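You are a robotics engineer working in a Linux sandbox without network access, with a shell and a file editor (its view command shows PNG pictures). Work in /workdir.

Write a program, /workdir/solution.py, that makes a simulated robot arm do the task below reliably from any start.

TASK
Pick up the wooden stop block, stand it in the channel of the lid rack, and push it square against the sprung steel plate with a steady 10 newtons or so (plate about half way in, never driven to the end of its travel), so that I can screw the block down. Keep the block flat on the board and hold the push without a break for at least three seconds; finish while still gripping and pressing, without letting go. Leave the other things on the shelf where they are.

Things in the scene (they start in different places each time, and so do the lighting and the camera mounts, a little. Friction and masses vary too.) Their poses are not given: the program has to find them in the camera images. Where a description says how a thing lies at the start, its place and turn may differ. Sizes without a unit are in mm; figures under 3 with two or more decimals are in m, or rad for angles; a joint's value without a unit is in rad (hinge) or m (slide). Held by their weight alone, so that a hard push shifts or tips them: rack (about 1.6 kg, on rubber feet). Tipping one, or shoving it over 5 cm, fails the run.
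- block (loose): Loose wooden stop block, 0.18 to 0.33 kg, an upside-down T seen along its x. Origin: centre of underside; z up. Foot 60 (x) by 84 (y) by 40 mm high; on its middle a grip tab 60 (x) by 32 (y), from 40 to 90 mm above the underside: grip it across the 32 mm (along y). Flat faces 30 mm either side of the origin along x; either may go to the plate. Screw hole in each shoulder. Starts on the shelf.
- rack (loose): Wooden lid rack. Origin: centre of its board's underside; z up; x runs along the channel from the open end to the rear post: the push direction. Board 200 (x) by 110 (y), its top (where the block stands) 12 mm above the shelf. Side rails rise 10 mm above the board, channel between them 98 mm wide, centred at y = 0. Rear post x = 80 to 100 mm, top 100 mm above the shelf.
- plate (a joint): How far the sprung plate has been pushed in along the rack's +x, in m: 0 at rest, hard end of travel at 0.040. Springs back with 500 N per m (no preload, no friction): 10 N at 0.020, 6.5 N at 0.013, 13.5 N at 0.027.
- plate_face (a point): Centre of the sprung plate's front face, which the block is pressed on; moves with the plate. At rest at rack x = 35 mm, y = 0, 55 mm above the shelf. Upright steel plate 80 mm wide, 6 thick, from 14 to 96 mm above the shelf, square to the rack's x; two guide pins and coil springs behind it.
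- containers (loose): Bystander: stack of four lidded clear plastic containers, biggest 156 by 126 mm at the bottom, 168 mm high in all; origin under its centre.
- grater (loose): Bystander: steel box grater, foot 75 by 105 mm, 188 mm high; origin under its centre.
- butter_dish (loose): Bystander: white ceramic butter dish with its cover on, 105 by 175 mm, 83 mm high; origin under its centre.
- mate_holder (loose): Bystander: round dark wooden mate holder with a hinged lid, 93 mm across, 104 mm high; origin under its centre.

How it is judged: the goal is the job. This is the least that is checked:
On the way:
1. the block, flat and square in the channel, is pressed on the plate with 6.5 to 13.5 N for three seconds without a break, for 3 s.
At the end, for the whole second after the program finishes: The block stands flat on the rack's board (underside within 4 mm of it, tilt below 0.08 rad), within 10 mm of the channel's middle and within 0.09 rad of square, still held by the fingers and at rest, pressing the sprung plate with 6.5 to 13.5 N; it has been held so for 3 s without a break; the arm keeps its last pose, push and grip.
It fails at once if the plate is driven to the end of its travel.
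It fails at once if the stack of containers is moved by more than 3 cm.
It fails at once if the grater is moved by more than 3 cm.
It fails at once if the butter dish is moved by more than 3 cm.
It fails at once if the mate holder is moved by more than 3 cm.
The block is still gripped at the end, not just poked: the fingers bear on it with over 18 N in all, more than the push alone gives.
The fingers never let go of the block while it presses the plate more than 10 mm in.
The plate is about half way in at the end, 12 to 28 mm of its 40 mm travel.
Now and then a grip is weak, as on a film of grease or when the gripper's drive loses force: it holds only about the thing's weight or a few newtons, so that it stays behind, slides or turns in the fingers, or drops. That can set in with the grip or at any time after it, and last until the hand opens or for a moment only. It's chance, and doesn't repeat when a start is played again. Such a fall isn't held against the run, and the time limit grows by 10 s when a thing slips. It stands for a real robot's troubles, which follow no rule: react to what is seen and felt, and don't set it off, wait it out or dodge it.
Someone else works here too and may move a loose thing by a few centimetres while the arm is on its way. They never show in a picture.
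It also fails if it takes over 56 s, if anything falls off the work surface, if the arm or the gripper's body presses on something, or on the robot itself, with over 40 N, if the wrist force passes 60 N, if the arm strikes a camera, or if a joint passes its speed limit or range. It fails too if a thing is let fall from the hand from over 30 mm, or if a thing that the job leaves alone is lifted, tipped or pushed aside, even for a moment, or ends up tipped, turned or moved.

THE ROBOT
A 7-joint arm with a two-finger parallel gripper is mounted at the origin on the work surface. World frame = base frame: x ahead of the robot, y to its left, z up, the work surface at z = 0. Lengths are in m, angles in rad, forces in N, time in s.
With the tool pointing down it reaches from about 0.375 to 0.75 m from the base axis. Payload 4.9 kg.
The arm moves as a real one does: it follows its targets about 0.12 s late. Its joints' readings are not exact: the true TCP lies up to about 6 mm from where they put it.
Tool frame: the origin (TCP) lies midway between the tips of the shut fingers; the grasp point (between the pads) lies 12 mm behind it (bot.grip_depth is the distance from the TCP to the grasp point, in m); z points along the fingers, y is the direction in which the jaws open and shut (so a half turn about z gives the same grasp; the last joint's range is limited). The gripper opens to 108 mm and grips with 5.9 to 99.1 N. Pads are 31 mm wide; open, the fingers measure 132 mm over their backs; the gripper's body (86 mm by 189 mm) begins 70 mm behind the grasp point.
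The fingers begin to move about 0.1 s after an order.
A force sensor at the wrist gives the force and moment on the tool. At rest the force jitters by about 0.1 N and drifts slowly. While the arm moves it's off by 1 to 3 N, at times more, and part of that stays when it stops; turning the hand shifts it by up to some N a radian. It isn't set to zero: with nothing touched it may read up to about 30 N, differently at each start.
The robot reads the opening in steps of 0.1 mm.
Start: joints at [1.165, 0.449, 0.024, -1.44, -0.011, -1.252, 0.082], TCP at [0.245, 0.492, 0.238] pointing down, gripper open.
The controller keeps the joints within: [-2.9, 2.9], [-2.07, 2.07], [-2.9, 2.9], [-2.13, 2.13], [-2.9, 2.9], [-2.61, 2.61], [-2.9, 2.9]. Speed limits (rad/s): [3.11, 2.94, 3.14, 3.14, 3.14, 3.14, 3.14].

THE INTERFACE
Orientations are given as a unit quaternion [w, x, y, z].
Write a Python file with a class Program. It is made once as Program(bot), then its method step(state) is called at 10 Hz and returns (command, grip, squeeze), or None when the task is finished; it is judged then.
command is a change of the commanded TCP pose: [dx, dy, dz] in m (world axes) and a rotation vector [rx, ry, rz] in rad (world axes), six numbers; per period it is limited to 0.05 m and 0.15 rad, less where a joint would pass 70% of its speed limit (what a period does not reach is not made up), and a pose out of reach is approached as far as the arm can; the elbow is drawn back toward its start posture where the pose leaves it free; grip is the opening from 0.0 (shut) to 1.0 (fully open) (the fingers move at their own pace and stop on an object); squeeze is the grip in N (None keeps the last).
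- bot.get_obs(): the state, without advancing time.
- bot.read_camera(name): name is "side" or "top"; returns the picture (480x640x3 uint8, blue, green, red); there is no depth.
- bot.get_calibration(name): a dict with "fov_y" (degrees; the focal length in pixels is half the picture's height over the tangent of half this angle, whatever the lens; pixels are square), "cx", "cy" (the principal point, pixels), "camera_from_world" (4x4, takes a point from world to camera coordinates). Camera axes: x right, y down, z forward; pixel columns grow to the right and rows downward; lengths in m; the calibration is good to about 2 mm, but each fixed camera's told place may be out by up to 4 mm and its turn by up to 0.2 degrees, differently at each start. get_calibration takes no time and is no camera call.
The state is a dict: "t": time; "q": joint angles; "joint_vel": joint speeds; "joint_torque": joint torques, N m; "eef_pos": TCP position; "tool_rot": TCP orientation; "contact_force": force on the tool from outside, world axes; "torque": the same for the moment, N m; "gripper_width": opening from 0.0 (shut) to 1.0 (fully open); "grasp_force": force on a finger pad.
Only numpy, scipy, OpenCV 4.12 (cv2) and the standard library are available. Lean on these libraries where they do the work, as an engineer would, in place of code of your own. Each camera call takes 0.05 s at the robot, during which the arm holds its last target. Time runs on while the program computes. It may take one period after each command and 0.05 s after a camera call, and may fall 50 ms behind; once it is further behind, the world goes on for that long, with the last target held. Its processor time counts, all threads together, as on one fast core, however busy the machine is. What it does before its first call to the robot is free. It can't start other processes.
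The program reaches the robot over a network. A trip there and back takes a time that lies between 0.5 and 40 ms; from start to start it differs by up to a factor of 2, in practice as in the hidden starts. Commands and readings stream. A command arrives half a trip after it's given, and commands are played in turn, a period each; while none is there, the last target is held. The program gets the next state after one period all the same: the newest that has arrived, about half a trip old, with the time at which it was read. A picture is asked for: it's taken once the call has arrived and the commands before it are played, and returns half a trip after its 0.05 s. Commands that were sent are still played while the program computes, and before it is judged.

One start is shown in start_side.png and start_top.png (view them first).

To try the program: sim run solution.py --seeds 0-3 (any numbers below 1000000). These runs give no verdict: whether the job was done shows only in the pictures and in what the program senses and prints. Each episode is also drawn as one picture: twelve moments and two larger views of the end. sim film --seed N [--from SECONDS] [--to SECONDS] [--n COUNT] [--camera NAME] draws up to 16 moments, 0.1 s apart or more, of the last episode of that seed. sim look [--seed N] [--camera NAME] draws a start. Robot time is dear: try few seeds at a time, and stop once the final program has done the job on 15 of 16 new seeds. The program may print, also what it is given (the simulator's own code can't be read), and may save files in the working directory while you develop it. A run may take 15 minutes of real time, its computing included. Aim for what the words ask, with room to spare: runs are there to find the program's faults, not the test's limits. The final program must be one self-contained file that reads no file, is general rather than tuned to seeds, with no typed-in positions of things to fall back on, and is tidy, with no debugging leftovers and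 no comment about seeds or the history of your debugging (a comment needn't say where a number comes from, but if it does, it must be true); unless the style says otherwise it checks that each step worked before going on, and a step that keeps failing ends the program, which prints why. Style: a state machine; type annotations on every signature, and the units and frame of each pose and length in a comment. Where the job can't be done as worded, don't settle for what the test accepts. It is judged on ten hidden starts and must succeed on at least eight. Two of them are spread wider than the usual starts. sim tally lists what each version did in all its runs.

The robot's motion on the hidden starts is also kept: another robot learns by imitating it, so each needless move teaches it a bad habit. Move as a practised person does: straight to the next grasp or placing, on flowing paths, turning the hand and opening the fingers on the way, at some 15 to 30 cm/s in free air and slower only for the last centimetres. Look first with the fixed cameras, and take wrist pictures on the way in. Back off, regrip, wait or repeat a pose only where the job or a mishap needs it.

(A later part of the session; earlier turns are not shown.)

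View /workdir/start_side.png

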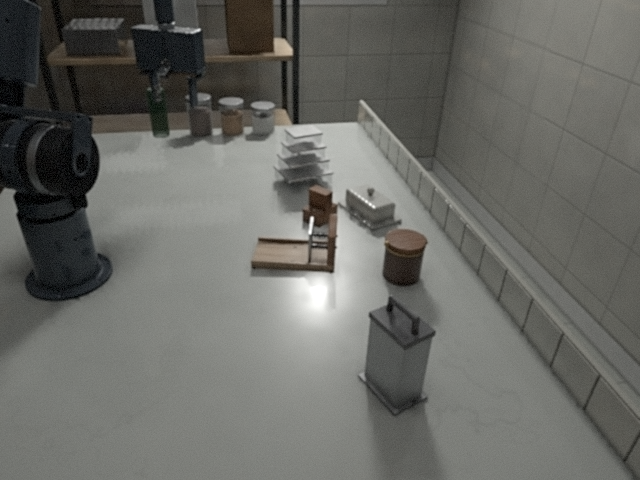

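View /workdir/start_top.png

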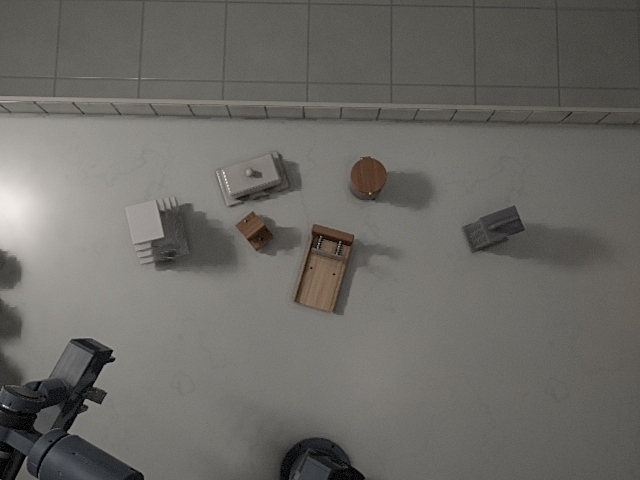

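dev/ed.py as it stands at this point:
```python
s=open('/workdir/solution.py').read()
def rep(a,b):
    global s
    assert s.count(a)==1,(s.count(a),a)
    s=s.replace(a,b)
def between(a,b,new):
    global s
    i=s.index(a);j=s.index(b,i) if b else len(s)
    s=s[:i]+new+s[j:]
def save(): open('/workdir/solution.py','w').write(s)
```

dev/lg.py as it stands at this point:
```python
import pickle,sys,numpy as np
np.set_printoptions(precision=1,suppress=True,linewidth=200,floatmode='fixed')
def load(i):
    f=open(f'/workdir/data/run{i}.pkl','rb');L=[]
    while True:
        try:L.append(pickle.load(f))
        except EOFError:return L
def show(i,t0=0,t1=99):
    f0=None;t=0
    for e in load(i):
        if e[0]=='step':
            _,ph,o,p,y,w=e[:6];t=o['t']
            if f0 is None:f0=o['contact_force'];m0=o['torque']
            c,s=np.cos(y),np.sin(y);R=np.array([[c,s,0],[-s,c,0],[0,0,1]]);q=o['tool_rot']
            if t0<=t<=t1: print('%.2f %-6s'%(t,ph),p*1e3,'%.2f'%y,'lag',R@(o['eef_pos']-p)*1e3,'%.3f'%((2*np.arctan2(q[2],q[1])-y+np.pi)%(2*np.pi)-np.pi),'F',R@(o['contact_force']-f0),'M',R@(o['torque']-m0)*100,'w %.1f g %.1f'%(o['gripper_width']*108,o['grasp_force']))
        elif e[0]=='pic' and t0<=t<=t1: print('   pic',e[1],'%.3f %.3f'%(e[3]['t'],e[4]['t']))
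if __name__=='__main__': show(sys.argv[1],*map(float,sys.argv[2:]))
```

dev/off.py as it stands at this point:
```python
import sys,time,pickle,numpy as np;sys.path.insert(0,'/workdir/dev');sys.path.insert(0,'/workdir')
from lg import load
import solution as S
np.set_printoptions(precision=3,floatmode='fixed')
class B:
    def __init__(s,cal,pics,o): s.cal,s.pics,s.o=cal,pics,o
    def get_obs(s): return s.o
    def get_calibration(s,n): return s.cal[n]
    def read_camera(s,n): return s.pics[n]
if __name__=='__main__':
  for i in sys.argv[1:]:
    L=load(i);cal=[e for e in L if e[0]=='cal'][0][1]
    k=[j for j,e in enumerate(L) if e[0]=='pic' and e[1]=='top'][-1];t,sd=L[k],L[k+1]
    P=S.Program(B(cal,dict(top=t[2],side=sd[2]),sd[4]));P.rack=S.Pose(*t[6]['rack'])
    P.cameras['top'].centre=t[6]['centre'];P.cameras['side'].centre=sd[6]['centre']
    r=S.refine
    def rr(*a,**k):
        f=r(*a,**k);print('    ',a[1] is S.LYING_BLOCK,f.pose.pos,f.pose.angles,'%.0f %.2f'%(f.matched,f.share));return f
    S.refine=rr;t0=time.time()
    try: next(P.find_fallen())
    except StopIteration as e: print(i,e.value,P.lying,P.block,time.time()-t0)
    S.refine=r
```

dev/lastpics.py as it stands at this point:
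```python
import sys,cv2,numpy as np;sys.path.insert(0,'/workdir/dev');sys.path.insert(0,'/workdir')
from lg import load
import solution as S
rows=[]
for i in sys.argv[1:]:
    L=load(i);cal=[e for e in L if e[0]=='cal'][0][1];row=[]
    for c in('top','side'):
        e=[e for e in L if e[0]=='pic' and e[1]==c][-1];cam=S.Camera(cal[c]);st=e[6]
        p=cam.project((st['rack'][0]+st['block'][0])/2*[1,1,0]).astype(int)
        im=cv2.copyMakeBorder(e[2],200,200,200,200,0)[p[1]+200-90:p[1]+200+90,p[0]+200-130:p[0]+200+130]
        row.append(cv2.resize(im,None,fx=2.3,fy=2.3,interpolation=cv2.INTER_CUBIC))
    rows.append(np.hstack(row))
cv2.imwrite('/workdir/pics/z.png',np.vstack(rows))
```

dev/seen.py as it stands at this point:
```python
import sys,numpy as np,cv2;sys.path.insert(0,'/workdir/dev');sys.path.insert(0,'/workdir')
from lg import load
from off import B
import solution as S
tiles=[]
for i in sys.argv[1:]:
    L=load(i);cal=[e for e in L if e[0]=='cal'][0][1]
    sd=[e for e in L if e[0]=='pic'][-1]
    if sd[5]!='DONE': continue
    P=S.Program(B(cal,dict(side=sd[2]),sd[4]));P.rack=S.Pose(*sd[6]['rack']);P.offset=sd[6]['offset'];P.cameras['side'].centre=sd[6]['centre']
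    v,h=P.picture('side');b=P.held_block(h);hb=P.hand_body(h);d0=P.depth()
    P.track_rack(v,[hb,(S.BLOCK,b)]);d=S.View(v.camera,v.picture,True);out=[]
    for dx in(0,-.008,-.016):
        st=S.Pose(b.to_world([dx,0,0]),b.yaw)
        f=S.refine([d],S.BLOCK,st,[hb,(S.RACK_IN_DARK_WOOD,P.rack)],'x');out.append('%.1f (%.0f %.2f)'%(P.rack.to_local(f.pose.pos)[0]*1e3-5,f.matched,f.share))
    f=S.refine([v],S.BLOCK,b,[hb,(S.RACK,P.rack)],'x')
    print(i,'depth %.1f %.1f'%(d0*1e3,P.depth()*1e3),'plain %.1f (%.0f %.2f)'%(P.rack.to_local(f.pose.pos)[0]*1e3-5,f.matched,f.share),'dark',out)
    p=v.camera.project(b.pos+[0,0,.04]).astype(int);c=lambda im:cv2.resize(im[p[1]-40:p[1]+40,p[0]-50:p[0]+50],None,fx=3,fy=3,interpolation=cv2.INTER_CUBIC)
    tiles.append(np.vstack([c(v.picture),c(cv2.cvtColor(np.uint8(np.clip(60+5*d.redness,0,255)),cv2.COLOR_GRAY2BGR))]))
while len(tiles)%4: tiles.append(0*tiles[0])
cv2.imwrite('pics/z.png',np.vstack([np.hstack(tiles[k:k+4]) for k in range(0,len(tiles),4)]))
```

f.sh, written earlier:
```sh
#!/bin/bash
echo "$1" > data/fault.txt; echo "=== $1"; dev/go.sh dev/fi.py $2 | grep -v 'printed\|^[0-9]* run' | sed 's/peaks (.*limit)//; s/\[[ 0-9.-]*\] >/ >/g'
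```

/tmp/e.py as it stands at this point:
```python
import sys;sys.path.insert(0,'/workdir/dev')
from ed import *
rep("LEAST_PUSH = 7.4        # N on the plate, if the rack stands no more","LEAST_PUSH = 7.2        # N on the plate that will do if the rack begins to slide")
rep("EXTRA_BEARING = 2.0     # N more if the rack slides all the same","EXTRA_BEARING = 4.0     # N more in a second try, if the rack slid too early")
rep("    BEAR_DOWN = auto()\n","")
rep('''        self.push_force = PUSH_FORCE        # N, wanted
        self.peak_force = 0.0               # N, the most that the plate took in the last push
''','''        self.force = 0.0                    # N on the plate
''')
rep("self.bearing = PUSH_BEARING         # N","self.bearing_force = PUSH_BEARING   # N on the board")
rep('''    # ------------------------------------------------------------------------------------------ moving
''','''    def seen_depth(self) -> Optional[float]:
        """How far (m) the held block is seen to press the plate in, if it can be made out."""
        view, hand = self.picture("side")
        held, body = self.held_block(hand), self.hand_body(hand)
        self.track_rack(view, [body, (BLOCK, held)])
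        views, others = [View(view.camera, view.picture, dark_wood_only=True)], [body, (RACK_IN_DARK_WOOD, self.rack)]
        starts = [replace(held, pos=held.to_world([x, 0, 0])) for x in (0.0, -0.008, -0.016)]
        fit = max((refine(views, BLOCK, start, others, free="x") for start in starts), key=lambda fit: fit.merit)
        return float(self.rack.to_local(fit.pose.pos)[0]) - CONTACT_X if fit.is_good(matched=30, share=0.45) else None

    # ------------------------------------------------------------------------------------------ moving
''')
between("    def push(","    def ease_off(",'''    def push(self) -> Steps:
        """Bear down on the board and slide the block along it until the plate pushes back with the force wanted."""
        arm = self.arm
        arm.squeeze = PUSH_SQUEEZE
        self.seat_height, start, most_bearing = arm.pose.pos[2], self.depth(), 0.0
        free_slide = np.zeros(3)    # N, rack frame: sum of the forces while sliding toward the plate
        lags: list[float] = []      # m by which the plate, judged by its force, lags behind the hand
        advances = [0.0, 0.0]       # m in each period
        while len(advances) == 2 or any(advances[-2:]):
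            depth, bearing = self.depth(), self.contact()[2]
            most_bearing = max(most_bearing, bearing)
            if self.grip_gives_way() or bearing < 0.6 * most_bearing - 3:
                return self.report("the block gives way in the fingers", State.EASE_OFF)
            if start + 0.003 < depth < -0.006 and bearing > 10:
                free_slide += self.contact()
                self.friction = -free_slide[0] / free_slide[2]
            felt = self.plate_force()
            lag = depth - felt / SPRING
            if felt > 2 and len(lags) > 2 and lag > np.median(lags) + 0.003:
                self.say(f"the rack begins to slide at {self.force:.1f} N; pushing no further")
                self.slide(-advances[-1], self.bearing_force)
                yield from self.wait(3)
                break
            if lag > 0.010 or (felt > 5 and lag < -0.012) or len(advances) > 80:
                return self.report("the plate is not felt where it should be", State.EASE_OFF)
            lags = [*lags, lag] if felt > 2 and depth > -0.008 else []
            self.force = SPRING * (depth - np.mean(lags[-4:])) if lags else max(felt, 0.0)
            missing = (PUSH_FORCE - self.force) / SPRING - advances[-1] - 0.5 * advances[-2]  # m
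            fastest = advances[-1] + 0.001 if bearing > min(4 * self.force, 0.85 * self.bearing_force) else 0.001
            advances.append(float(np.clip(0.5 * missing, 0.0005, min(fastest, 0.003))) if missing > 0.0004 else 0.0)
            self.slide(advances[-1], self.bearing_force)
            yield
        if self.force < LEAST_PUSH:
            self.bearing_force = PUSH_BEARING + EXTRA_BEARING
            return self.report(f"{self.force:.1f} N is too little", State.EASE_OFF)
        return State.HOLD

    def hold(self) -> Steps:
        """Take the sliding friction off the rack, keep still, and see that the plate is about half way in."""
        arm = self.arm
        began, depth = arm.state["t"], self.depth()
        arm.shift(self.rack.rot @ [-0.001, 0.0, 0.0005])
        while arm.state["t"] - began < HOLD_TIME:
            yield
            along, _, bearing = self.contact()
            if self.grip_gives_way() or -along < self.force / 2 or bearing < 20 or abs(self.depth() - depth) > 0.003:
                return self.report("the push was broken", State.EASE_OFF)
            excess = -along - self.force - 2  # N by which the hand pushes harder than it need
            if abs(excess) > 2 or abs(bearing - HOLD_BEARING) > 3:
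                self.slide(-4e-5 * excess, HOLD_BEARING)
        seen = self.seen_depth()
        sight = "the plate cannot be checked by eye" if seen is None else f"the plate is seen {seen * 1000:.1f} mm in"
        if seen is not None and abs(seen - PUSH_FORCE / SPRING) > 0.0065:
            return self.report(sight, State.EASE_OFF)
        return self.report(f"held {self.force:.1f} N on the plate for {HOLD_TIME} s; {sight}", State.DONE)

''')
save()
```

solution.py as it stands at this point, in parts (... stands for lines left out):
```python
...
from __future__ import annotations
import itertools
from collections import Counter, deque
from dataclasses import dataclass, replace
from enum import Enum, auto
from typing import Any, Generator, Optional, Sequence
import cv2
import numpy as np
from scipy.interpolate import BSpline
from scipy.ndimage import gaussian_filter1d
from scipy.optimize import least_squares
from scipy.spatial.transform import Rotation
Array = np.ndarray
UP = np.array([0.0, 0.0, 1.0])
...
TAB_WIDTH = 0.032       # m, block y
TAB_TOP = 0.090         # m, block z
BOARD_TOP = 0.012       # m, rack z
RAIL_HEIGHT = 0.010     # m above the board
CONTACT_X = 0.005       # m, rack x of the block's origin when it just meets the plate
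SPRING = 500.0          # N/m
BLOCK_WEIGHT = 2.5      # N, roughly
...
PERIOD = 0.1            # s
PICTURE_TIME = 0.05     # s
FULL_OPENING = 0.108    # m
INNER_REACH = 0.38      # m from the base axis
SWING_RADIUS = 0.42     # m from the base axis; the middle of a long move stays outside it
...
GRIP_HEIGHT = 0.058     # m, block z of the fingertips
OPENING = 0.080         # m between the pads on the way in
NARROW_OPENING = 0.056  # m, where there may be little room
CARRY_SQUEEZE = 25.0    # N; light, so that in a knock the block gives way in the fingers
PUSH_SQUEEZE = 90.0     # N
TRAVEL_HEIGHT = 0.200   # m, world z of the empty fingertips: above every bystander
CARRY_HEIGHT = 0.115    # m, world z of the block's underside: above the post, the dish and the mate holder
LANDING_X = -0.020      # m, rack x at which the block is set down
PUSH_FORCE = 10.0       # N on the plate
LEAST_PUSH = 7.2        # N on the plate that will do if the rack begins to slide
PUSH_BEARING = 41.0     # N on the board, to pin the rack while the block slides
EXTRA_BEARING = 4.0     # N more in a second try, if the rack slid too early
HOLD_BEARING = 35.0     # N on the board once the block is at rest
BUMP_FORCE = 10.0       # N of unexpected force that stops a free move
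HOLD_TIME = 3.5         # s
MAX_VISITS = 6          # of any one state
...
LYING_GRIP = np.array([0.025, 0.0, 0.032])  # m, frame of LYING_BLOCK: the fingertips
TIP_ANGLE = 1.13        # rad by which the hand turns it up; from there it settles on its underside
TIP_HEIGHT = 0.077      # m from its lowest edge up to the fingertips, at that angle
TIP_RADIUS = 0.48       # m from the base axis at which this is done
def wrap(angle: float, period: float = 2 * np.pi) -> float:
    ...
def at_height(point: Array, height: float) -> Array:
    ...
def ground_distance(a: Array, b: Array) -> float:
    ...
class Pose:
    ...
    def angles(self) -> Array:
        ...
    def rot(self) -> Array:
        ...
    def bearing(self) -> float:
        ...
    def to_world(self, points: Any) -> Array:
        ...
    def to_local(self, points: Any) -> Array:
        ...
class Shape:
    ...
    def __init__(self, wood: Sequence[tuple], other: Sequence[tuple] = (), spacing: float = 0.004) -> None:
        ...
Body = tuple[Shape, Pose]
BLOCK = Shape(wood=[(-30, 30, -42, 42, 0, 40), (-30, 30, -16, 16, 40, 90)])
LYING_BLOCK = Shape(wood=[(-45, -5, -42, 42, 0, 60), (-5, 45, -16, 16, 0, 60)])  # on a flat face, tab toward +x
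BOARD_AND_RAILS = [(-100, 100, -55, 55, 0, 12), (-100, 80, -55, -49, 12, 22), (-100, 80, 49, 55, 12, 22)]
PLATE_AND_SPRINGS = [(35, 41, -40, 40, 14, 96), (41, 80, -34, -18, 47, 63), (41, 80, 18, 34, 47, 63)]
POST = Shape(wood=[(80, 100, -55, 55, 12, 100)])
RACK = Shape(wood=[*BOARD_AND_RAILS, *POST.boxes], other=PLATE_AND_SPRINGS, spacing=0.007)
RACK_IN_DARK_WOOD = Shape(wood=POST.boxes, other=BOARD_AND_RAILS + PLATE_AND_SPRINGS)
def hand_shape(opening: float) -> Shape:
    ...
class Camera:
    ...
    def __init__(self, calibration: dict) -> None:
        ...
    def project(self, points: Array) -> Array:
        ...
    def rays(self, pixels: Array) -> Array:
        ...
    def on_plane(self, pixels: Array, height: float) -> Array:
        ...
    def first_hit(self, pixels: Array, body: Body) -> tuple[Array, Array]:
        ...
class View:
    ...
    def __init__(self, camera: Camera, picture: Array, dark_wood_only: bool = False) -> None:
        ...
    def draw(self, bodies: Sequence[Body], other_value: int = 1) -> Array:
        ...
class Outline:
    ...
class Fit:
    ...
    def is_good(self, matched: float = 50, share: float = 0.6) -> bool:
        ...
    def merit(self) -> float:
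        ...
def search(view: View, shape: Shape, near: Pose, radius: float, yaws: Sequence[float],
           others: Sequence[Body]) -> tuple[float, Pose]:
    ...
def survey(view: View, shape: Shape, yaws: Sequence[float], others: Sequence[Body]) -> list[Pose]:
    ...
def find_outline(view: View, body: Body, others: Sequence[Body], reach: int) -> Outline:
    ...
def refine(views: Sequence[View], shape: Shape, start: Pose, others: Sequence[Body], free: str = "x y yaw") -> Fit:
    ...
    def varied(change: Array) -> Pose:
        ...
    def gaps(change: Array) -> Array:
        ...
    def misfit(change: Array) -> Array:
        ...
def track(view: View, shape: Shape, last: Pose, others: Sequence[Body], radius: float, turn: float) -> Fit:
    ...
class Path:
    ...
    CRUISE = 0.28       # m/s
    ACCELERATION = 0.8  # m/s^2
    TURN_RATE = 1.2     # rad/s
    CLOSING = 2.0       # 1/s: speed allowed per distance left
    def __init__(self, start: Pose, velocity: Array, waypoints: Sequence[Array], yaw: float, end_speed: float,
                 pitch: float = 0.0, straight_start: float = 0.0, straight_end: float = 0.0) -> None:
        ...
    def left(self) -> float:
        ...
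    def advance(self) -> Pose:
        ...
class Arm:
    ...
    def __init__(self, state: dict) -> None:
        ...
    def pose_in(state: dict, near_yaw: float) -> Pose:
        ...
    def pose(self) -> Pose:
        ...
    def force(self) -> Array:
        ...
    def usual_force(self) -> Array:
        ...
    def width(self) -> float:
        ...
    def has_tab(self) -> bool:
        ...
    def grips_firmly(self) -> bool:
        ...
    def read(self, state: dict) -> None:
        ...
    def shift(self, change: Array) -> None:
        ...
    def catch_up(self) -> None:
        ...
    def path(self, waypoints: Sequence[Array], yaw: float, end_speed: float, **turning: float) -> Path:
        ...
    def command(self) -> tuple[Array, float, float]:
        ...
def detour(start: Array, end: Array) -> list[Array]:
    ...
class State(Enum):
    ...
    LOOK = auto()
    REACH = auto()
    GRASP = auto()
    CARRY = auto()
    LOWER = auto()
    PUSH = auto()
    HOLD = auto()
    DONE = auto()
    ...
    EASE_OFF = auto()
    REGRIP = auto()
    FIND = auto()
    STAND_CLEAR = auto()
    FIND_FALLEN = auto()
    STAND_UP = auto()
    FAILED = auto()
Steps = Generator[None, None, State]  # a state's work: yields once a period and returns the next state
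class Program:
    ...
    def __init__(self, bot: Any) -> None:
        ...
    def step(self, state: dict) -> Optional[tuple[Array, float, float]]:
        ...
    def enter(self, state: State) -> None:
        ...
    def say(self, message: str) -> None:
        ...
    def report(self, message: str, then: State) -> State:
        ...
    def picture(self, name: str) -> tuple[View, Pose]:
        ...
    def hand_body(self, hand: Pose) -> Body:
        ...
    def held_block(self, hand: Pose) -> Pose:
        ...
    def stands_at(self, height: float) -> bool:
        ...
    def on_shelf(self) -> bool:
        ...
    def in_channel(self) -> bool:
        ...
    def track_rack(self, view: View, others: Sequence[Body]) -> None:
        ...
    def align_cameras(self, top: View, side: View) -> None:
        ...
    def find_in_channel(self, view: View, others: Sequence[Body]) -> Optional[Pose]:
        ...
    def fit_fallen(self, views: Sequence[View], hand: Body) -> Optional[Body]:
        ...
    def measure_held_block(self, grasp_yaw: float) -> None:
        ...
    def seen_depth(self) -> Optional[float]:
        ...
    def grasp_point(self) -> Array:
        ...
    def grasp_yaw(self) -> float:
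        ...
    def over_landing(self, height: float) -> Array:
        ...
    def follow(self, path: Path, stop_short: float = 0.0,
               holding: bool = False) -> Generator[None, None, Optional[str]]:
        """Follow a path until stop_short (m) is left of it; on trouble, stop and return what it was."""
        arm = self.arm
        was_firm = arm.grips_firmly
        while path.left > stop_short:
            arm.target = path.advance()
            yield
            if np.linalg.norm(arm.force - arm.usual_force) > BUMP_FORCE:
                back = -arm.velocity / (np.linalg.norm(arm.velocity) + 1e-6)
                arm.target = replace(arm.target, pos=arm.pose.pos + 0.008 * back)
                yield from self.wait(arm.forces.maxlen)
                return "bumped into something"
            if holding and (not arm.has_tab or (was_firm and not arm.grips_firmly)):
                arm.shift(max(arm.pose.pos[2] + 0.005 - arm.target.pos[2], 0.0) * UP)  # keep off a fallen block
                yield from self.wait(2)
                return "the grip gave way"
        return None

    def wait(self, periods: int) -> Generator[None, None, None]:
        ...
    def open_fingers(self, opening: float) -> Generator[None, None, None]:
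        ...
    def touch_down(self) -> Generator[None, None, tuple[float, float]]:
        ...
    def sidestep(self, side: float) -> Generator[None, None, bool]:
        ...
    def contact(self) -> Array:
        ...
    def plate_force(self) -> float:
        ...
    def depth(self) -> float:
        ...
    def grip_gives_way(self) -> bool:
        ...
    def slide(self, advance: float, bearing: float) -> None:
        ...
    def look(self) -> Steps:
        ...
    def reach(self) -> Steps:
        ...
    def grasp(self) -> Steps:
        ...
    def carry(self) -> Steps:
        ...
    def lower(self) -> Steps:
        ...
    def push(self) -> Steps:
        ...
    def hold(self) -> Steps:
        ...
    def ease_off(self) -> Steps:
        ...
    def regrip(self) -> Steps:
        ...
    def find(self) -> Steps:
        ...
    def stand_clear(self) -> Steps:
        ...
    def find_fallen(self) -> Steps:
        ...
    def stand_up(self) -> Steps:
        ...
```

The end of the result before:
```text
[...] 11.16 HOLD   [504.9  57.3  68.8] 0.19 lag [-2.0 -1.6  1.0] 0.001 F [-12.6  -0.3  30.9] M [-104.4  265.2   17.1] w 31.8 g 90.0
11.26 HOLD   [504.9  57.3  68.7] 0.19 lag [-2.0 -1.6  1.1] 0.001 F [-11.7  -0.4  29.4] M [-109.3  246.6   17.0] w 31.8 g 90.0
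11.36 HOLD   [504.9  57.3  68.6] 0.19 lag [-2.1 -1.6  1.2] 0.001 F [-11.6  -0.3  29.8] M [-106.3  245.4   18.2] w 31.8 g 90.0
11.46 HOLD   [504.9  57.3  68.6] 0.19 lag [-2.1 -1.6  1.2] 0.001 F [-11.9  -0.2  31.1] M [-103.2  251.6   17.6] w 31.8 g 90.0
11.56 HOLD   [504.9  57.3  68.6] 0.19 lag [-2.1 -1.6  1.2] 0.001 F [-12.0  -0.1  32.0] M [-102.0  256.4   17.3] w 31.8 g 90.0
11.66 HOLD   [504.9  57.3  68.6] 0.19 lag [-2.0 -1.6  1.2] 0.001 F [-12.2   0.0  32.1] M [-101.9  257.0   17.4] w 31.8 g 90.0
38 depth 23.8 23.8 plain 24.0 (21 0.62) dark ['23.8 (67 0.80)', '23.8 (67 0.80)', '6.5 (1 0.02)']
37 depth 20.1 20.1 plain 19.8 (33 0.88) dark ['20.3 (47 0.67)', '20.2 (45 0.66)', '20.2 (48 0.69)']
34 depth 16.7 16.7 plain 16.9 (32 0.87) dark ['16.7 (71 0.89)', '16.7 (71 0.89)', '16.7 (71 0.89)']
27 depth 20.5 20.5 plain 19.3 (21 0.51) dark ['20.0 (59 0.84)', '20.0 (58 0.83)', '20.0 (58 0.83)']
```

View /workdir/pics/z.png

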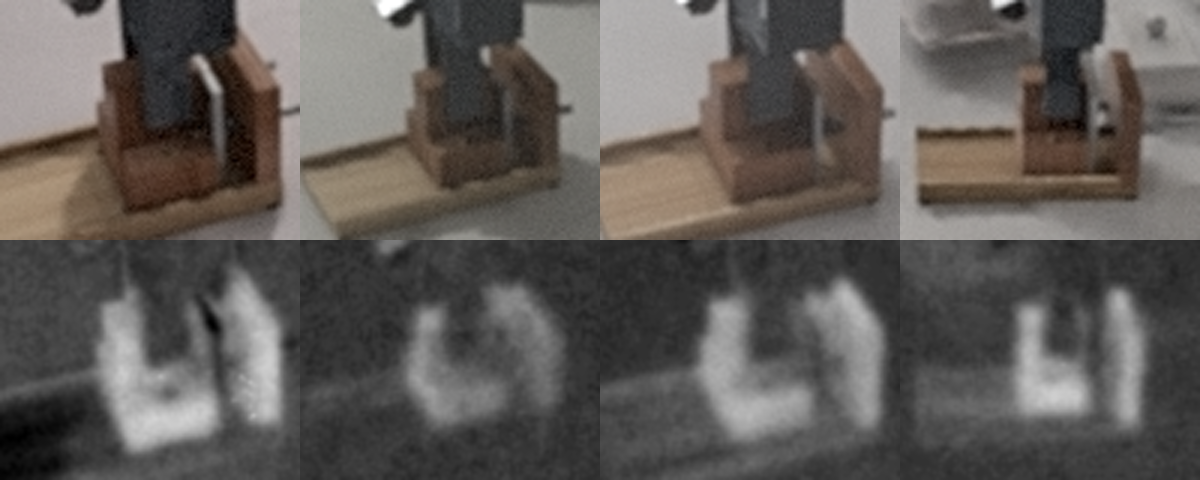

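```bash
cd /workdir && cat > /tmp/e.py <<'EOF'
import sys;sys.path.insert(0,'/workdir/dev')
from ed import *
rep("        while len(advances) == 2 or any(advances[-2:]):","        while len(advances) == 2 or advances[-1] > 0:")
rep("if missing > 0.0004 else 0.0)","if missing > 0.0003 else 0.0)")
save()
EOF
python3 /tmp/e.py; dev/f.sh "dict(kind='open',state='CARRY',n=11,len=3,w=.036)" 31,39 | grep -v drawn; dev/f.sh "dict(kind='open',state='HOLD',n=20,len=1,w=.033)" 40| grep -v drawn
```

```text
=== dict(kind='open',state='CARRY',n=11,len=3,w=.036)
seed 31: stopped at 11.64 s: the force at the wrist passed 60 N (11.64 s, 0.7 s of it while the program computed)
  : {'wrist_N': 66.74, 'joint_speed': 0.42}; upsets: ['block was moved 18 mm at 2.7 s']
       FAULT at 5.8 [ 68. -81. 116.]
    6.2 s, CARRY: the grip gave way
    6.8 s, FIND: the block is not to be made out from the side
seed 39: ran (19.64 s, 0.21 s of it while the program computed)
  : {'wrist_N': 46.05, 'joint_speed': 0.21}
       FAULT at 5.6 [  78. -324.  115.]
    6.0 s, CARRY: the grip gave way
    18.1 s, HOLD: held 9.6 N on the plate for 3.5 s; the plate is seen 15.7 mm in
       0.0 REACH > 4.1 GRASP > 4.5 CARRY > 6.0 FIND > 6.6 REACH > 8.1 GRASP > 8.4 CARRY > 11.3 LOWER > 12.5 PUSH > 14.6 HOLD > 18.1 DONE
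      END rack moved [ 0.1 -0.6] depth 16.4 seen 18.3 (25 0.60) mu 0.243 [-12.    1.7  35.8]
=== dict(kind='open',state='HOLD',n=20,len=1,w=.033)
seed 40: ran (28.75 s, 0.31 s of it while the program computed)
  : {'wrist_N': 49.54, 'joint_speed': 0.48}
    5.4 s, CARRY: the grip gave way
       FAULT at 16.9 [26.  1. 12.]
    17.1 s, HOLD: the push was broken
    27.3 s, HOLD: held 9.7 N on the plate for 3.5 s; the plate is seen 14.5 mm in
       0.0 REACH > 4.2 GRASP > 4.6 CARRY > 5.4 FIND > 6.2 REACH > 7.6 GRASP > 8.0 CARRY > 11.6 LOWER > 12.7 PUSH > 15.0 HOLD > 17.1 EASE_OFF > 17.9 FIND > 19.2 REACH > 20.6 GRASP > 21.0 PUSH > 23.8 HOLD > 27.3 DONE
      END rack moved [-0.3 -0.3] depth 16.8 seen 13.5 (16 0.42) mu 0.198 [-11.5   0.7  32.6]
```

```bash
cd /workdir && python3 dev/lg.py 31 10.3 12 | cut -c1-150; python3 dev/off.py 31 | tail -12; python3 dev/lastpics.py 31; cp pics/z.png pics/z0.png; python3 dev/lg.py 39 12.2 15 | cut -c1-150; echo; python3 dev/lg.py 40 20.4 24.2 | cut -c1-150; python3 dev/seen.py 39 40
```

View /workdir/pics/z0.png

View /workdir/pics/z.png

```text
10.36 REACH  [424.7  41.5 107.2] -0.58 lag [ 0.3  0.9 49.7] 0.031 F [-0.6  0.0  0.5] M [ 1.3  3.6 16.0] w 56.0 g 0.0
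10.46 REACH  [424.7  41.5  92.3] -0.58 lag [-0.1  1.3 44.1] 0.013 F [0.9 1.0 0.4] M [-0.7  1.2 17.4] w 56.0 g 0.0
10.56 REACH  [424.7  41.5  80.2] -0.58 lag [-0.5  0.9 36.2] 0.005 F [-0.0 -0.0 -0.9] M [-2.1  0.1 17.3] w 56.0 g 0.0
10.66 REACH  [424.7  41.5  70.3] -0.58 lag [-0.7  0.7 29.4] 0.003 F [ 0.2 -0.4 -1.3] M [-1.3  1.3 18.3] w 56.0 g 0.0
10.76 REACH  [424.7  41.5  62.2] -0.58 lag [-0.7  0.7 24.0] 0.003 F [0.1 0.3 0.0] M [-1.6  0.4 16.9] w 56.0 g 0.0
10.86 REACH  [424.7  41.5  55.5] -0.58 lag [-0.7  0.7 19.6] 0.002 F [ 0.3 -0.4 -0.4] M [-0.1  1.5 16.8] w 56.0 g 0.0
10.96 REACH  [424.7  41.5  50.1] -0.58 lag [-0.4  0.6 16.1] 0.002 F [ 0.3 -0.0 -0.2] M [-0.6  2.2 18.4] w 56.0 g 0.0
11.06 REACH  [424.7  41.5  45.9] -0.58 lag [-0.2  0.4 13.0] 0.001 F [ 0.4 -0.7  0.1] M [-0.9  0.8 17.7] w 56.0 g 0.0
11.16 GRASP  [424.7  41.5  45.9] -0.58 lag [-0.1  0.2  7.0] 0.001 F [-0.5 -0.6 -0.1] M [-0.9  2.0 18.5] w 51.5 g 0.0
11.26 GRASP  [424.7  41.5  45.9] -0.58 lag [-0.1 -0.0  2.3] 0.000 F [ 0.2 -1.5  0.9] M [-24.5  -2.1  15.2] w 39.5 g 0.5
11.36 STAND_UP [424.7  41.4  50.3] -0.58 lag [-0.4 -0.7 -3.7] -0.000 F [-4.8 -2.8 31.1] M [-73.7 110.8  21.2] w 32.1 g 24.9
11.46 STAND_UP [424.0  41.1  38.7] -0.58 lag [ 0.1 -0.1  8.0] -0.000 F [-2.3 -4.6 19.6] M [-131.2   61.2   10.4] w 31.8 g 89.9
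11.56 STAND_UP [424.0  41.1  38.7] -0.58 lag [0.2 0.0 8.7] -0.000 F [ 1.1 -2.8 -2.9] M [-68.6 -14.0  21.5] w 31.8 g 89.9
     False [0.499 0.015 0.000] [-0.037  0.000  0.000] 353 0.89
     False [0.499 0.015 0.000] [-0.036  0.000  0.000] 353 0.89
     False [ 0.803 -0.122  0.011] [ 0.008 -0.082 -0.100] 92 0.33
     False [ 0.804 -0.121  0.011] [ 0.012 -0.076 -0.103] 86 0.31
     False [ 0.666 -0.452  0.069] [ 2.842  0.248 -0.105] 122 0.34
     False [ 0.654 -0.433  0.122] [ 2.847  0.132 -0.253] 94 0.26
     True [0.444 0.028 0.013] [ 2.561 -0.031  0.020] 211 0.78
     True [0.444 0.028 0.013] [ 2.562 -0.030  0.019] 209 0.78
     True [ 0.787 -0.118 -0.007] [ 2.701 -0.027  0.219] 100 0.34
     True [ 0.787 -0.115  0.007] [ 2.581 -0.064  0.198] 91 0.30
     True [0.447 0.028 0.000] [2.559 0.000 0.000] 147 0.64
31 State.REACH True Pose(pos=array([0.444, 0.028, 0.013]), yaw=np.float64(2.5612246657775457), pitch=np.float64(-0.03132022302911717), roll=np.float64(0.02007298450669407)) 0.39853644371032715
12.24 LOWER  [451.6 272.7  70.3] -0.19 lag [ 0.1 -0.0  2.5] -0.000 F [-0.2  0.2 -2.9] M [2.0 4.7 4.6] w 32.1 g 24.9
12.34 LOWER  [451.6 272.7  69.5] -0.19 lag [ 0.0 -0.0  2.1] -0.000 F [-0.2 -0.0 -2.8] M [0.8 4.3 3.9] w 32.1 g 24.9
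12.44 LOWER  [451.6 272.7  68.7] -0.19 lag [0.1 0.0 2.1] -0.000 F [-0.4  0.2 -3.0] M [2.4 3.8 4.8] w 32.1 g 24.9
12.54 PUSH   [452.6 272.5  68.1] -0.19 lag [-1.0  0.1  2.1] 0.000 F [-3.0  1.0 12.8] M [-1.5 51.1  5.4] w 32.1 g 25.0
12.64 PUSH   [454.5 272.1  67.6] -0.19 lag [-3.0  0.1  2.6] 0.000 F [-4.4  0.1 19.4] M [-30.7  84.9   5.0] w 31.8 g 89.9
12.74 PUSH   [457.5 271.5  67.5] -0.19 lag [-5.8  0.1  2.7] 0.000 F [-9.9 -1.5 30.9] M [-68.2 220.9   3.6] w 31.8 g 89.9
12.84 PUSH   [460.4 270.9  67.4] -0.19 lag [-8.0  0.5  2.8] 0.001 F [-10.3  -2.4  34.3] M [-92.1 217.3   2.1] w 31.8 g 89.9
12.94 PUSH   [463.4 270.3  67.3] -0.19 lag [-8.3  1.1  2.8] 0.002 F [-10.0  -1.2  35.6] M [-72.2 217.2   2.9] w 31.8 g 90.0
13.04 PUSH   [466.3 269.7  67.3] -0.19 lag [-8.2  1.4  2.9] 0.002 F [-9.4 -0.5 36.4] M [-62.6 209.3   3.2] w 31.8 g 90.0
13.14 PUSH   [469.2 269.1  67.2] -0.19 lag [-8.0  1.6  2.9] 0.002 F [-9.5  0.2 36.5] M [-60.3 205.3   0.6] w 31.8 g 90.0
13.24 PUSH   [472.2 268.5  67.2] -0.19 lag [-8.0  1.6  2.9] 0.002 F [-9.4 -0.1 36.3] M [-58.8 207.3   0.7] w 31.8 g 90.0
13.34 PUSH   [475.1 268.0  67.1] -0.19 lag [-8.0  1.6  3.0] 0.002 F [-8.8  0.0 36.0] M [-57.5 206.8  -1.8] w 31.8 g 90.0
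13.44 PUSH   [478.1 267.4  67.1] -0.19 lag [-7.9  1.6  3.0] 0.002 F [-9.0  0.4 36.6] M [-57.9 208.1  -0.2] w 31.8 g 90.0
13.54 PUSH   [481.0 266.8  67.0] -0.19 lag [-7.9  1.6  3.0] 0.002 F [-8.9  0.5 35.9] M [-55.6 206.6  -0.6] w 31.8 g 90.0
13.64 PUSH   [484.0 266.3  67.0] -0.19 lag [-7.9  1.5  3.0] 0.001 F [-10.8   0.8  37.3] M [-40.9 233.4   5.0] w 31.8 g 90.0
13.74 PUSH   [486.9 265.7  67.0] -0.19 lag [-8.1  1.3  3.0] 0.001 F [-13.0   1.6  38.8] M [-27.9 277.2  12.4] w 31.8 g 90.0
13.84 PUSH   [489.9 265.1  67.1] -0.19 lag [-8.6  1.3  3.0] 0.002 F [-14.4   0.8  39.9] M [-27.1 313.2  13.4] w 31.8 g 90.0
13.94 PUSH   [492.3 264.7  67.1] -0.19 lag [-8.5  1.4  2.9] 0.002 F [-15.6   0.6  40.5] M [-26.6 342.3  13.2] w 31.8 g 89.9
14.04 PUSH   [493.7 264.4  67.2] -0.19 lag [-7.4  1.3  2.8] 0.002 F [-17.1   1.1  41.0] M [-26.4 368.4  15.9] w 31.8 g 89.9
14.14 PUSH   [494.6 264.2  67.3] -0.19 lag [-6.0  1.3  2.7] 0.002 F [-18.5   0.9  41.6] M [-21.5 394.7  15.3] w 31.8 g 89.9
14.24 PUSH   [495.3 264.1  67.4] -0.19 lag [-5.0  1.4  2.6] 0.002 F [-19.1   0.6  41.5] M [-15.4 414.7  15.5] w 31.8 g 89.9
14.34 PUSH   [495.8 264.0  67.4] -0.19 lag [-4.5  1.3  2.6] 0.002 F [-19.6   0.8  40.7] M [ -9.0 420.1  14.0] w 31.8 g 89.9
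14.44 PUSH   [496.3 263.9  67.5] -0.19 lag [-4.3  1.3  2.5] 0.002 F [-19.7   0.6  40.6] M [-13.7 423.6  13.3] w 31.8 g 89.9
14.54 PUSH   [496.3 263.9  67.5] -0.19 lag [-3.9  1.4  2.5] 0.002 F [-20.2  -0.1  40.3] M [-21.3 430.6  12.7] w 31.8 g 89.9
14.64 HOLD   [495.3 264.1  68.0] -0.19 lag [-2.7  1.4  2.0] 0.003 F [-20.3  -0.5  40.4] M [-30.3 432.2   9.5] w 31.8 g 89.9
14.74 HOLD   [494.9 264.2  68.2] -0.19 lag [-2.2  1.4  1.8] 0.003 F [-20.3  -0.7  40.4] M [-34.4 432.9   8.1] w 31.8 g 89.9
14.84 HOLD   [494.6 264.2  68.4] -0.19 lag [-1.9  1.3  1.6] 0.002 F [-19.0   0.4  38.1] M [ -5.1 398.7  16.9] w 31.8 g 89.9
14.94 HOLD   [494.4 264.3  68.5] -0.19 lag [-1.8  1.4  1.5] 0.002 F [-17.4   0.6  36.1] M [ -3.3 361.6  18.2] w 31.8 g 89.9

20.46 REACH  [462.4 167.8  70.0] -0.45 lag [ 0.1 -0.0 10.1] 0.000 F [-0.8 -0.2  0.2] M [2.4 4.6 1.5] w 80.0 g 0.0
20.56 GRASP  [462.4 167.8  70.0] -0.45 lag [ 0.1 -0.1  4.7] -0.000 F [ 0.7 -0.3 -0.2] M [2.3 4.7 1.5] w 75.5 g 0.0
20.66 GRASP  [462.4 167.8  70.0] -0.45 lag [-0.0 -0.1  1.2] -0.000 F [-0.1  0.2  0.1] M [3.0 6.2 1.3] w 63.4 g 0.0
20.76 GRASP  [462.4 167.8  70.0] -0.45 lag [ 0.0 -0.1  0.3] -0.000 F [-0.1 -0.2  0.1] M [2.6 5.1 1.2] w 50.4 g 0.0
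20.86 GRASP  [462.4 167.8  70.0] -0.45 lag [0.1 0.1 0.3] 0.000 F [-0.2 -0.1  0.3] M [3.3 4.1 2.4] w 37.2 g 0.0
20.96 PUSH   [463.3 167.3  69.1] -0.45 lag [-0.8  0.2  1.2] 0.000 F [ 0.4 -0.5  2.4] M [-19.9  -7.2   3.2] w 32.1 g 24.9
21.06 PUSH   [465.1 166.5  68.2] -0.45 lag [-2.8  0.2  2.0] 0.000 F [ 0.3 -0.8  4.0] M [-34.8  -0.8   3.7] w 31.8 g 89.8
21.16 PUSH   [467.8 165.1  67.8] -0.45 lag [-5.8  0.2  2.4] 0.001 F [-6.0 -0.9 21.4] M [-44.5 130.8  -5.2] w 31.8 g 89.8
21.26 PUSH   [470.4 163.8  67.6] -0.45 lag [-7.4  0.5  2.6] 0.001 F [-7.5 -1.0 29.2] M [-55.2 151.6  -0.6] w 31.8 g 89.8
21.36 PUSH   [473.1 162.5  67.5] -0.45 lag [-7.5  0.7  2.6] 0.000 F [-8.1 -0.0 34.9] M [-59.8 172.0   1.2] w 31.8 g 89.9
21.46 PUSH   [475.8 161.2  67.5] -0.45 lag [-7.6  0.9  2.6] -0.000 F [-7.8 -0.7 37.9] M [-70.5 184.3   1.9] w 31.8 g 89.9
21.56 PUSH   [478.5 159.9  67.4] -0.45 lag [-7.5  1.0  2.6] -0.001 F [-8.3 -0.4 38.0] M [-73.3 180.0  -0.0] w 31.8 g 89.9
21.66 PUSH   [481.2 158.6  67.4] -0.45 lag [-7.5  1.1  2.6] -0.001 F [-8.0 -0.1 38.0] M [-70.7 181.6  -0.5] w 31.8 g 89.9
21.76 PUSH   [483.9 157.3  67.4] -0.45 lag [-7.5  1.1  2.7] -0.001 F [-7.7 -0.5 37.1] M [-68.5 181.1  -0.2] w 31.8 g 90.0
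21.86 PUSH   [486.6 155.9  67.4] -0.45 lag [-7.4  1.1  2.7] -0.001 F [-8.2 -0.3 37.4] M [-68.1 180.4  -0.8] w 31.8 g 89.9
21.96 PUSH   [489.3 154.6  67.3] -0.45 lag [-7.5  1.1  2.7] -0.001 F [-8.3 -0.6 37.7] M [-68.5 183.6  -0.9] w 31.8 g 89.9
22.06 PUSH   [492.0 153.3  67.3] -0.45 lag [-7.5  1.1  2.7] -0.001 F [-8.0 -0.0 37.6] M [-68.8 183.9  -0.5] w 31.8 g 89.9
22.16 PUSH   [494.7 152.0  67.3] -0.45 lag [-7.4  1.1  2.7] -0.001 F [-7.9 -0.3 37.7] M [-66.1 182.7  -0.1] w 31.8 g 89.9
22.26 PUSH   [497.4 150.7  67.3] -0.45 lag [-7.4  1.1  2.7] -0.001 F [-8.1  0.4 37.4] M [-67.5 184.8  -1.3] w 31.8 g 89.9
22.36 PUSH   [500.1 149.4  67.2] -0.45 lag [-7.4  1.1  2.8] -0.001 F [-7.8 -0.3 36.8] M [-67.5 184.0  -1.6] w 31.8 g 89.9
22.46 PUSH   [502.8 148.1  67.2] -0.45 lag [-7.4  1.1  2.8] -0.000 F [-7.8 -0.2 36.7] M [-65.3 185.6   1.6] w 31.8 g 89.9
22.56 PUSH   [505.5 146.8  67.1] -0.45 lag [-7.4  1.1  2.8] -0.001 F [-7.7  0.0 37.0] M [-66.1 186.5   0.7] w 31.8 g 89.9
22.66 PUSH   [508.2 145.4  67.1] -0.45 lag [-7.5  1.1  2.8] -0.000 F [-8.9 -0.3 38.1] M [-62.1 206.5   3.8] w 31.8 g 89.9
22.76 PUSH   [510.9 144.1  67.1] -0.45 lag [-7.9  1.1  2.8] -0.000 F [-10.7  -0.0  39.7] M [-58.4 241.8   8.8] w 31.8 g 89.9
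22.86 PUSH   [513.6 142.8  67.2] -0.45 lag [-8.3  1.2  2.7] 0.000 F [-12.2   0.0  40.7] M [-54.8 270.5  12.5] w 31.8 g 89.9
22.96 PUSH   [516.2 141.6  67.3] -0.45 lag [-8.6  1.2  2.7] 0.000 F [-13.8  -0.1  41.2] M [-49.1 298.3  19.4] w 31.8 g 89.9
23.06 PUSH   [517.6 140.9  67.3] -0.45 lag [-7.5  1.3  2.6] 0.001 F [-15.4   0.2  41.8] M [-46.3 323.7  23.1] w 31.8 g 89.9
23.16 PUSH   [518.5 140.4  67.4] -0.45 lag [-6.1  1.3  2.5] 0.001 F [-16.1   0.3  42.5] M [-37.2 350.4  30.1] w 31.8 g 89.9
23.26 PUSH   [519.2 140.1  67.5] -0.45 lag [-5.0  1.3  2.4] 0.001 F [-17.0   0.3  42.5] M [-31.5 367.6  33.8] w 31.8 g 89.8
23.36 PUSH   [519.7 139.8  67.6] -0.45 lag [-4.5  1.3  2.3] 0.001 F [-17.6   0.3  41.2] M [-26.2 375.4  35.4] w 31.8 g 89.8
23.46 PUSH   [520.2 139.6  67.6] -0.45 lag [-4.2  1.3  2.3] 0.001 F [-17.7  -0.0  40.2] M [-23.0 379.2  38.0] w 31.8 g 89.8
23.56 PUSH   [520.6 139.4  67.7] -0.45 lag [-4.1  1.3  2.2] 0.001 F [-17.9   0.2  39.7] M [-21.6 382.6  38.2] w 31.8 g 89.8
23.66 PUSH   [520.6 139.4  67.7] -0.45 lag [-3.7  1.3  2.2] 0.002 F [-18.1   0.4  39.5] M [-19.0 384.8  40.0] w 31.8 g 89.8
23.76 HOLD   [519.7 139.8  68.2] -0.45 lag [-2.3  1.3  1.7] 0.002 F [-18.0   0.4  39.2] M [-17.6 388.2  40.3] w 31.8 g 89.8
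23.86 HOLD   [519.5 139.9  68.4] -0.45 lag [-1.8  1.3  1.6] 0.002 F [-18.1   0.2  39.1] M [-16.8 387.4  39.9] w 31.8 g 89.8
23.96 HOLD   [519.3 140.0  68.5] -0.45 lag [-1.6  1.3  1.4] 0.001 F [-17.9   0.2  38.8] M [-15.4 383.0  42.2] w 31.8 g 89.8
24.06 HOLD   [519.2 140.2  68.6] -0.45 lag [-1.5  1.3  1.4] 0.001 F [-15.4   1.7  34.3] M [ 15.8 319.9  46.5] w 31.8 g 89.8
24.16 HOLD   [519.2 140.2  68.6] -0.45 lag [-1.5  1.3  1.4] 0.001 F [-13.8   2.0  31.8] M [ 19.1 292.3  46.9] w 31.8 g 89.8
39 depth 16.5 16.5 plain 18.3 (25 0.60) dark ['16.3 (46 0.65)', '16.3 (46 0.65)', '16.3 (46 0.65)']
40 depth 16.5 16.8 plain 13.5 (16 0.42) dark ['16.0 (27 0.40)', '15.8 (26 0.38)', '15.9 (27 0.40)']
```

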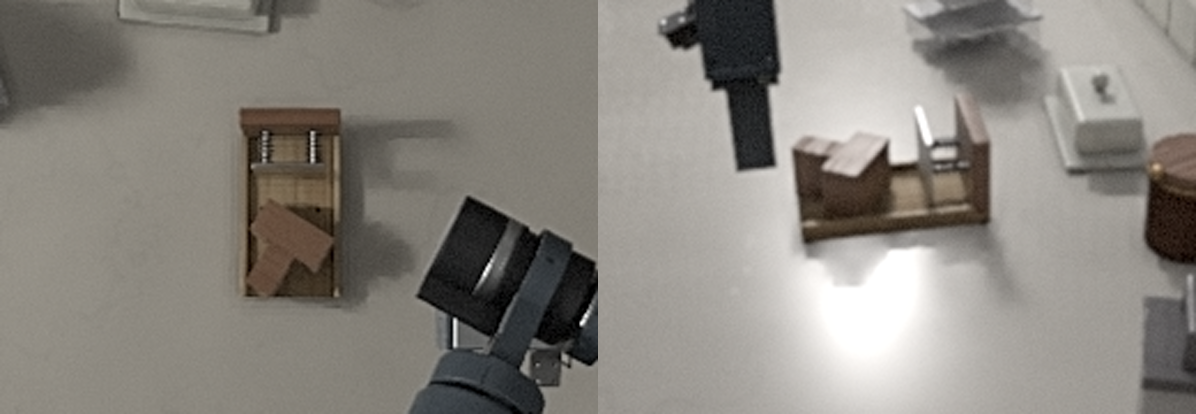

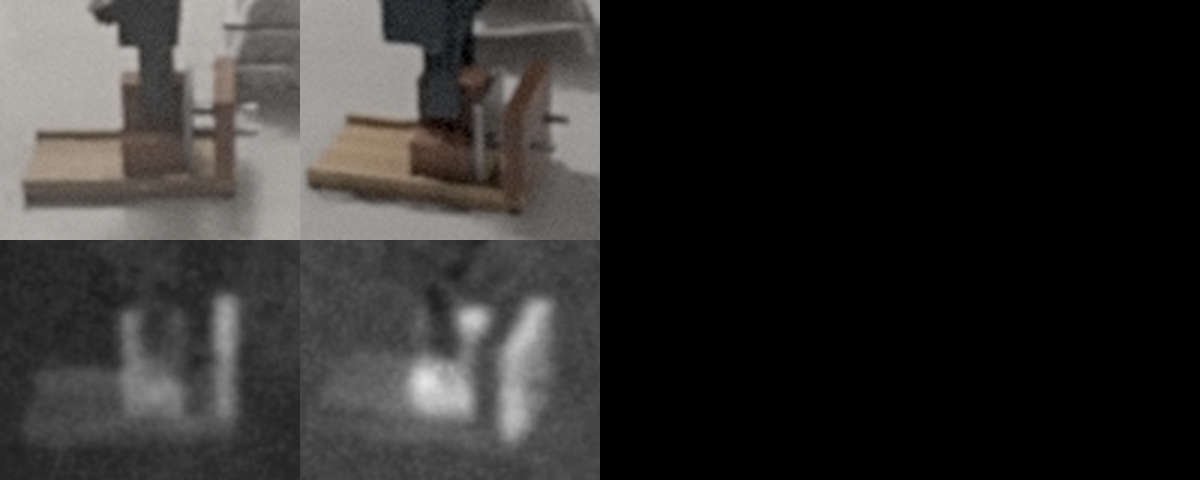

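```bash
cd /workdir && cat > /tmp/e.py <<'EOF'
import sys;sys.path.insert(0,'/workdir/dev')
from ed import *
between("            if np.linalg.norm(arm.force - arm.usual_force) > BUMP_FORCE:","                yield from self.wait(arm.forces.maxlen)",
'''            heading = arm.velocity / (np.linalg.norm(arm.velocity) + 1e-6)
            jolt = arm.force - arm.usual_force
            if np.linalg.norm(jolt - max(jolt @ heading, 0.0) * heading) > BUMP_FORCE:
                back = at_height(-heading, max(-heading[2], 0.0))
                arm.target = replace(arm.target, pos=arm.pose.pos + 0.008 * back)
''')
rep("keep still, and see that the plate is about half way in.","keep still, and see that the block has stayed with the hand.")
rep('''        sight = "the plate cannot be checked by eye" if seen is None else f"the plate is seen {seen * 1000:.1f} mm in"
        if seen is not None and abs(seen - PUSH_FORCE / SPRING) > 0.0065:
            return self.report(sight, State.EASE_OFF)
''','''        if seen is not None and abs(seen - self.depth()) > 0.005:
            return self.report("the block has moved in the fingers", State.EASE_OFF)
        sight = "the block is hard to see" if seen is None else f"the plate looks {seen * 1000:.0f} mm in"
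''')
save()
EOF
python3 /tmp/e.py; dev/f.sh "dict(kind='open',state='CARRY',n=11,len=3,w=.036)" 31,41,42 | grep -v drawn
```

```text
=== dict(kind='open',state='CARRY',n=11,len=3,w=.036)
seed 31: ran (32.19 s, 0.7 s of it while the program computed)
  : {'wrist_N': 45.54, 'joint_speed': 0.52}; upsets: ['block was moved 18 mm at 2.7 s']
       FAULT at 5.8 [ 68. -80. 116.]
    6.2 s, CARRY: the grip gave way
    6.8 s, FIND: the block is not to be made out from the side
    30.7 s, HOLD: held 9.6 N on the plate for 3.5 s; the plate looks 24 mm in
       0.0 REACH > 4.3 GRASP > 4.7 CARRY > 6.2 FIND > 6.8 STAND_CLEAR > 8.3 REACH > 11.2 GRASP > 11.4 STAND_UP > 18.2 FIND > 18.5 REACH > 19.5 GRASP > 19.9 CARRY > 23.7 LOWER > 24.8 PUSH > 27.2 HOLD > 30.7 DONE
      END rack moved [0.  0.1] depth 22.3 seen 23.3 (33 0.89) mu 0.261 [-12.6  -0.2  35.2]
seed 41: ran (18.94 s, 0.22 s of it while the program computed)
  : {'wrist_N': 46.64, 'joint_speed': 0.21}; upsets: ['block was moved 15 mm at 1.2 s']
       FAULT at 4.4 [ 82. 244. 116.]
    4.8 s, CARRY: the grip gave way
    10.7 s, LOWER: the block needs a new grip (it landed 3 mm early)
    17.4 s, HOLD: held 9.6 N on the plate for 3.5 s; the plate looks 19 mm in
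       0.0 REACH > 2.9 GRASP > 3.3 CARRY > 4.8 FIND > 5.4 REACH > 7.0 GRASP > 7.4 CARRY > 9.8 LOWER > 10.7 REGRIP > 11.2 GRASP > 11.6 PUSH > 13.9 HOLD > 17.4 DONE
      END rack moved [ 0.1 -0.1] depth 18.0 seen 19.9 (29 0.76) mu 0.287 [-13.2  -0.8  34.4]
seed 42: ran (18.86 s, 0.24 s of it while the program computed)
  : {'wrist_N': 44.49, 'joint_speed': 0.32}
       FAULT at 4.9 [115. 344. 117.]
    5.3 s, CARRY: the grip gave way
    17.4 s, HOLD: held 9.6 N on the plate for 3.5 s; the plate looks 20 mm in
       0.0 REACH > 3.4 GRASP > 3.8 CARRY > 5.3 FIND > 5.9 REACH > 7.5 GRASP > 7.9 CARRY > 10.6 LOWER > 11.7 PUSH > 13.9 HOLD > 17.4 DONE
      END rack moved [0.  0.1] depth 18.9 seen 20.7 (31 0.91) mu 0.182 [-12.8  -1.6  34.4]
```

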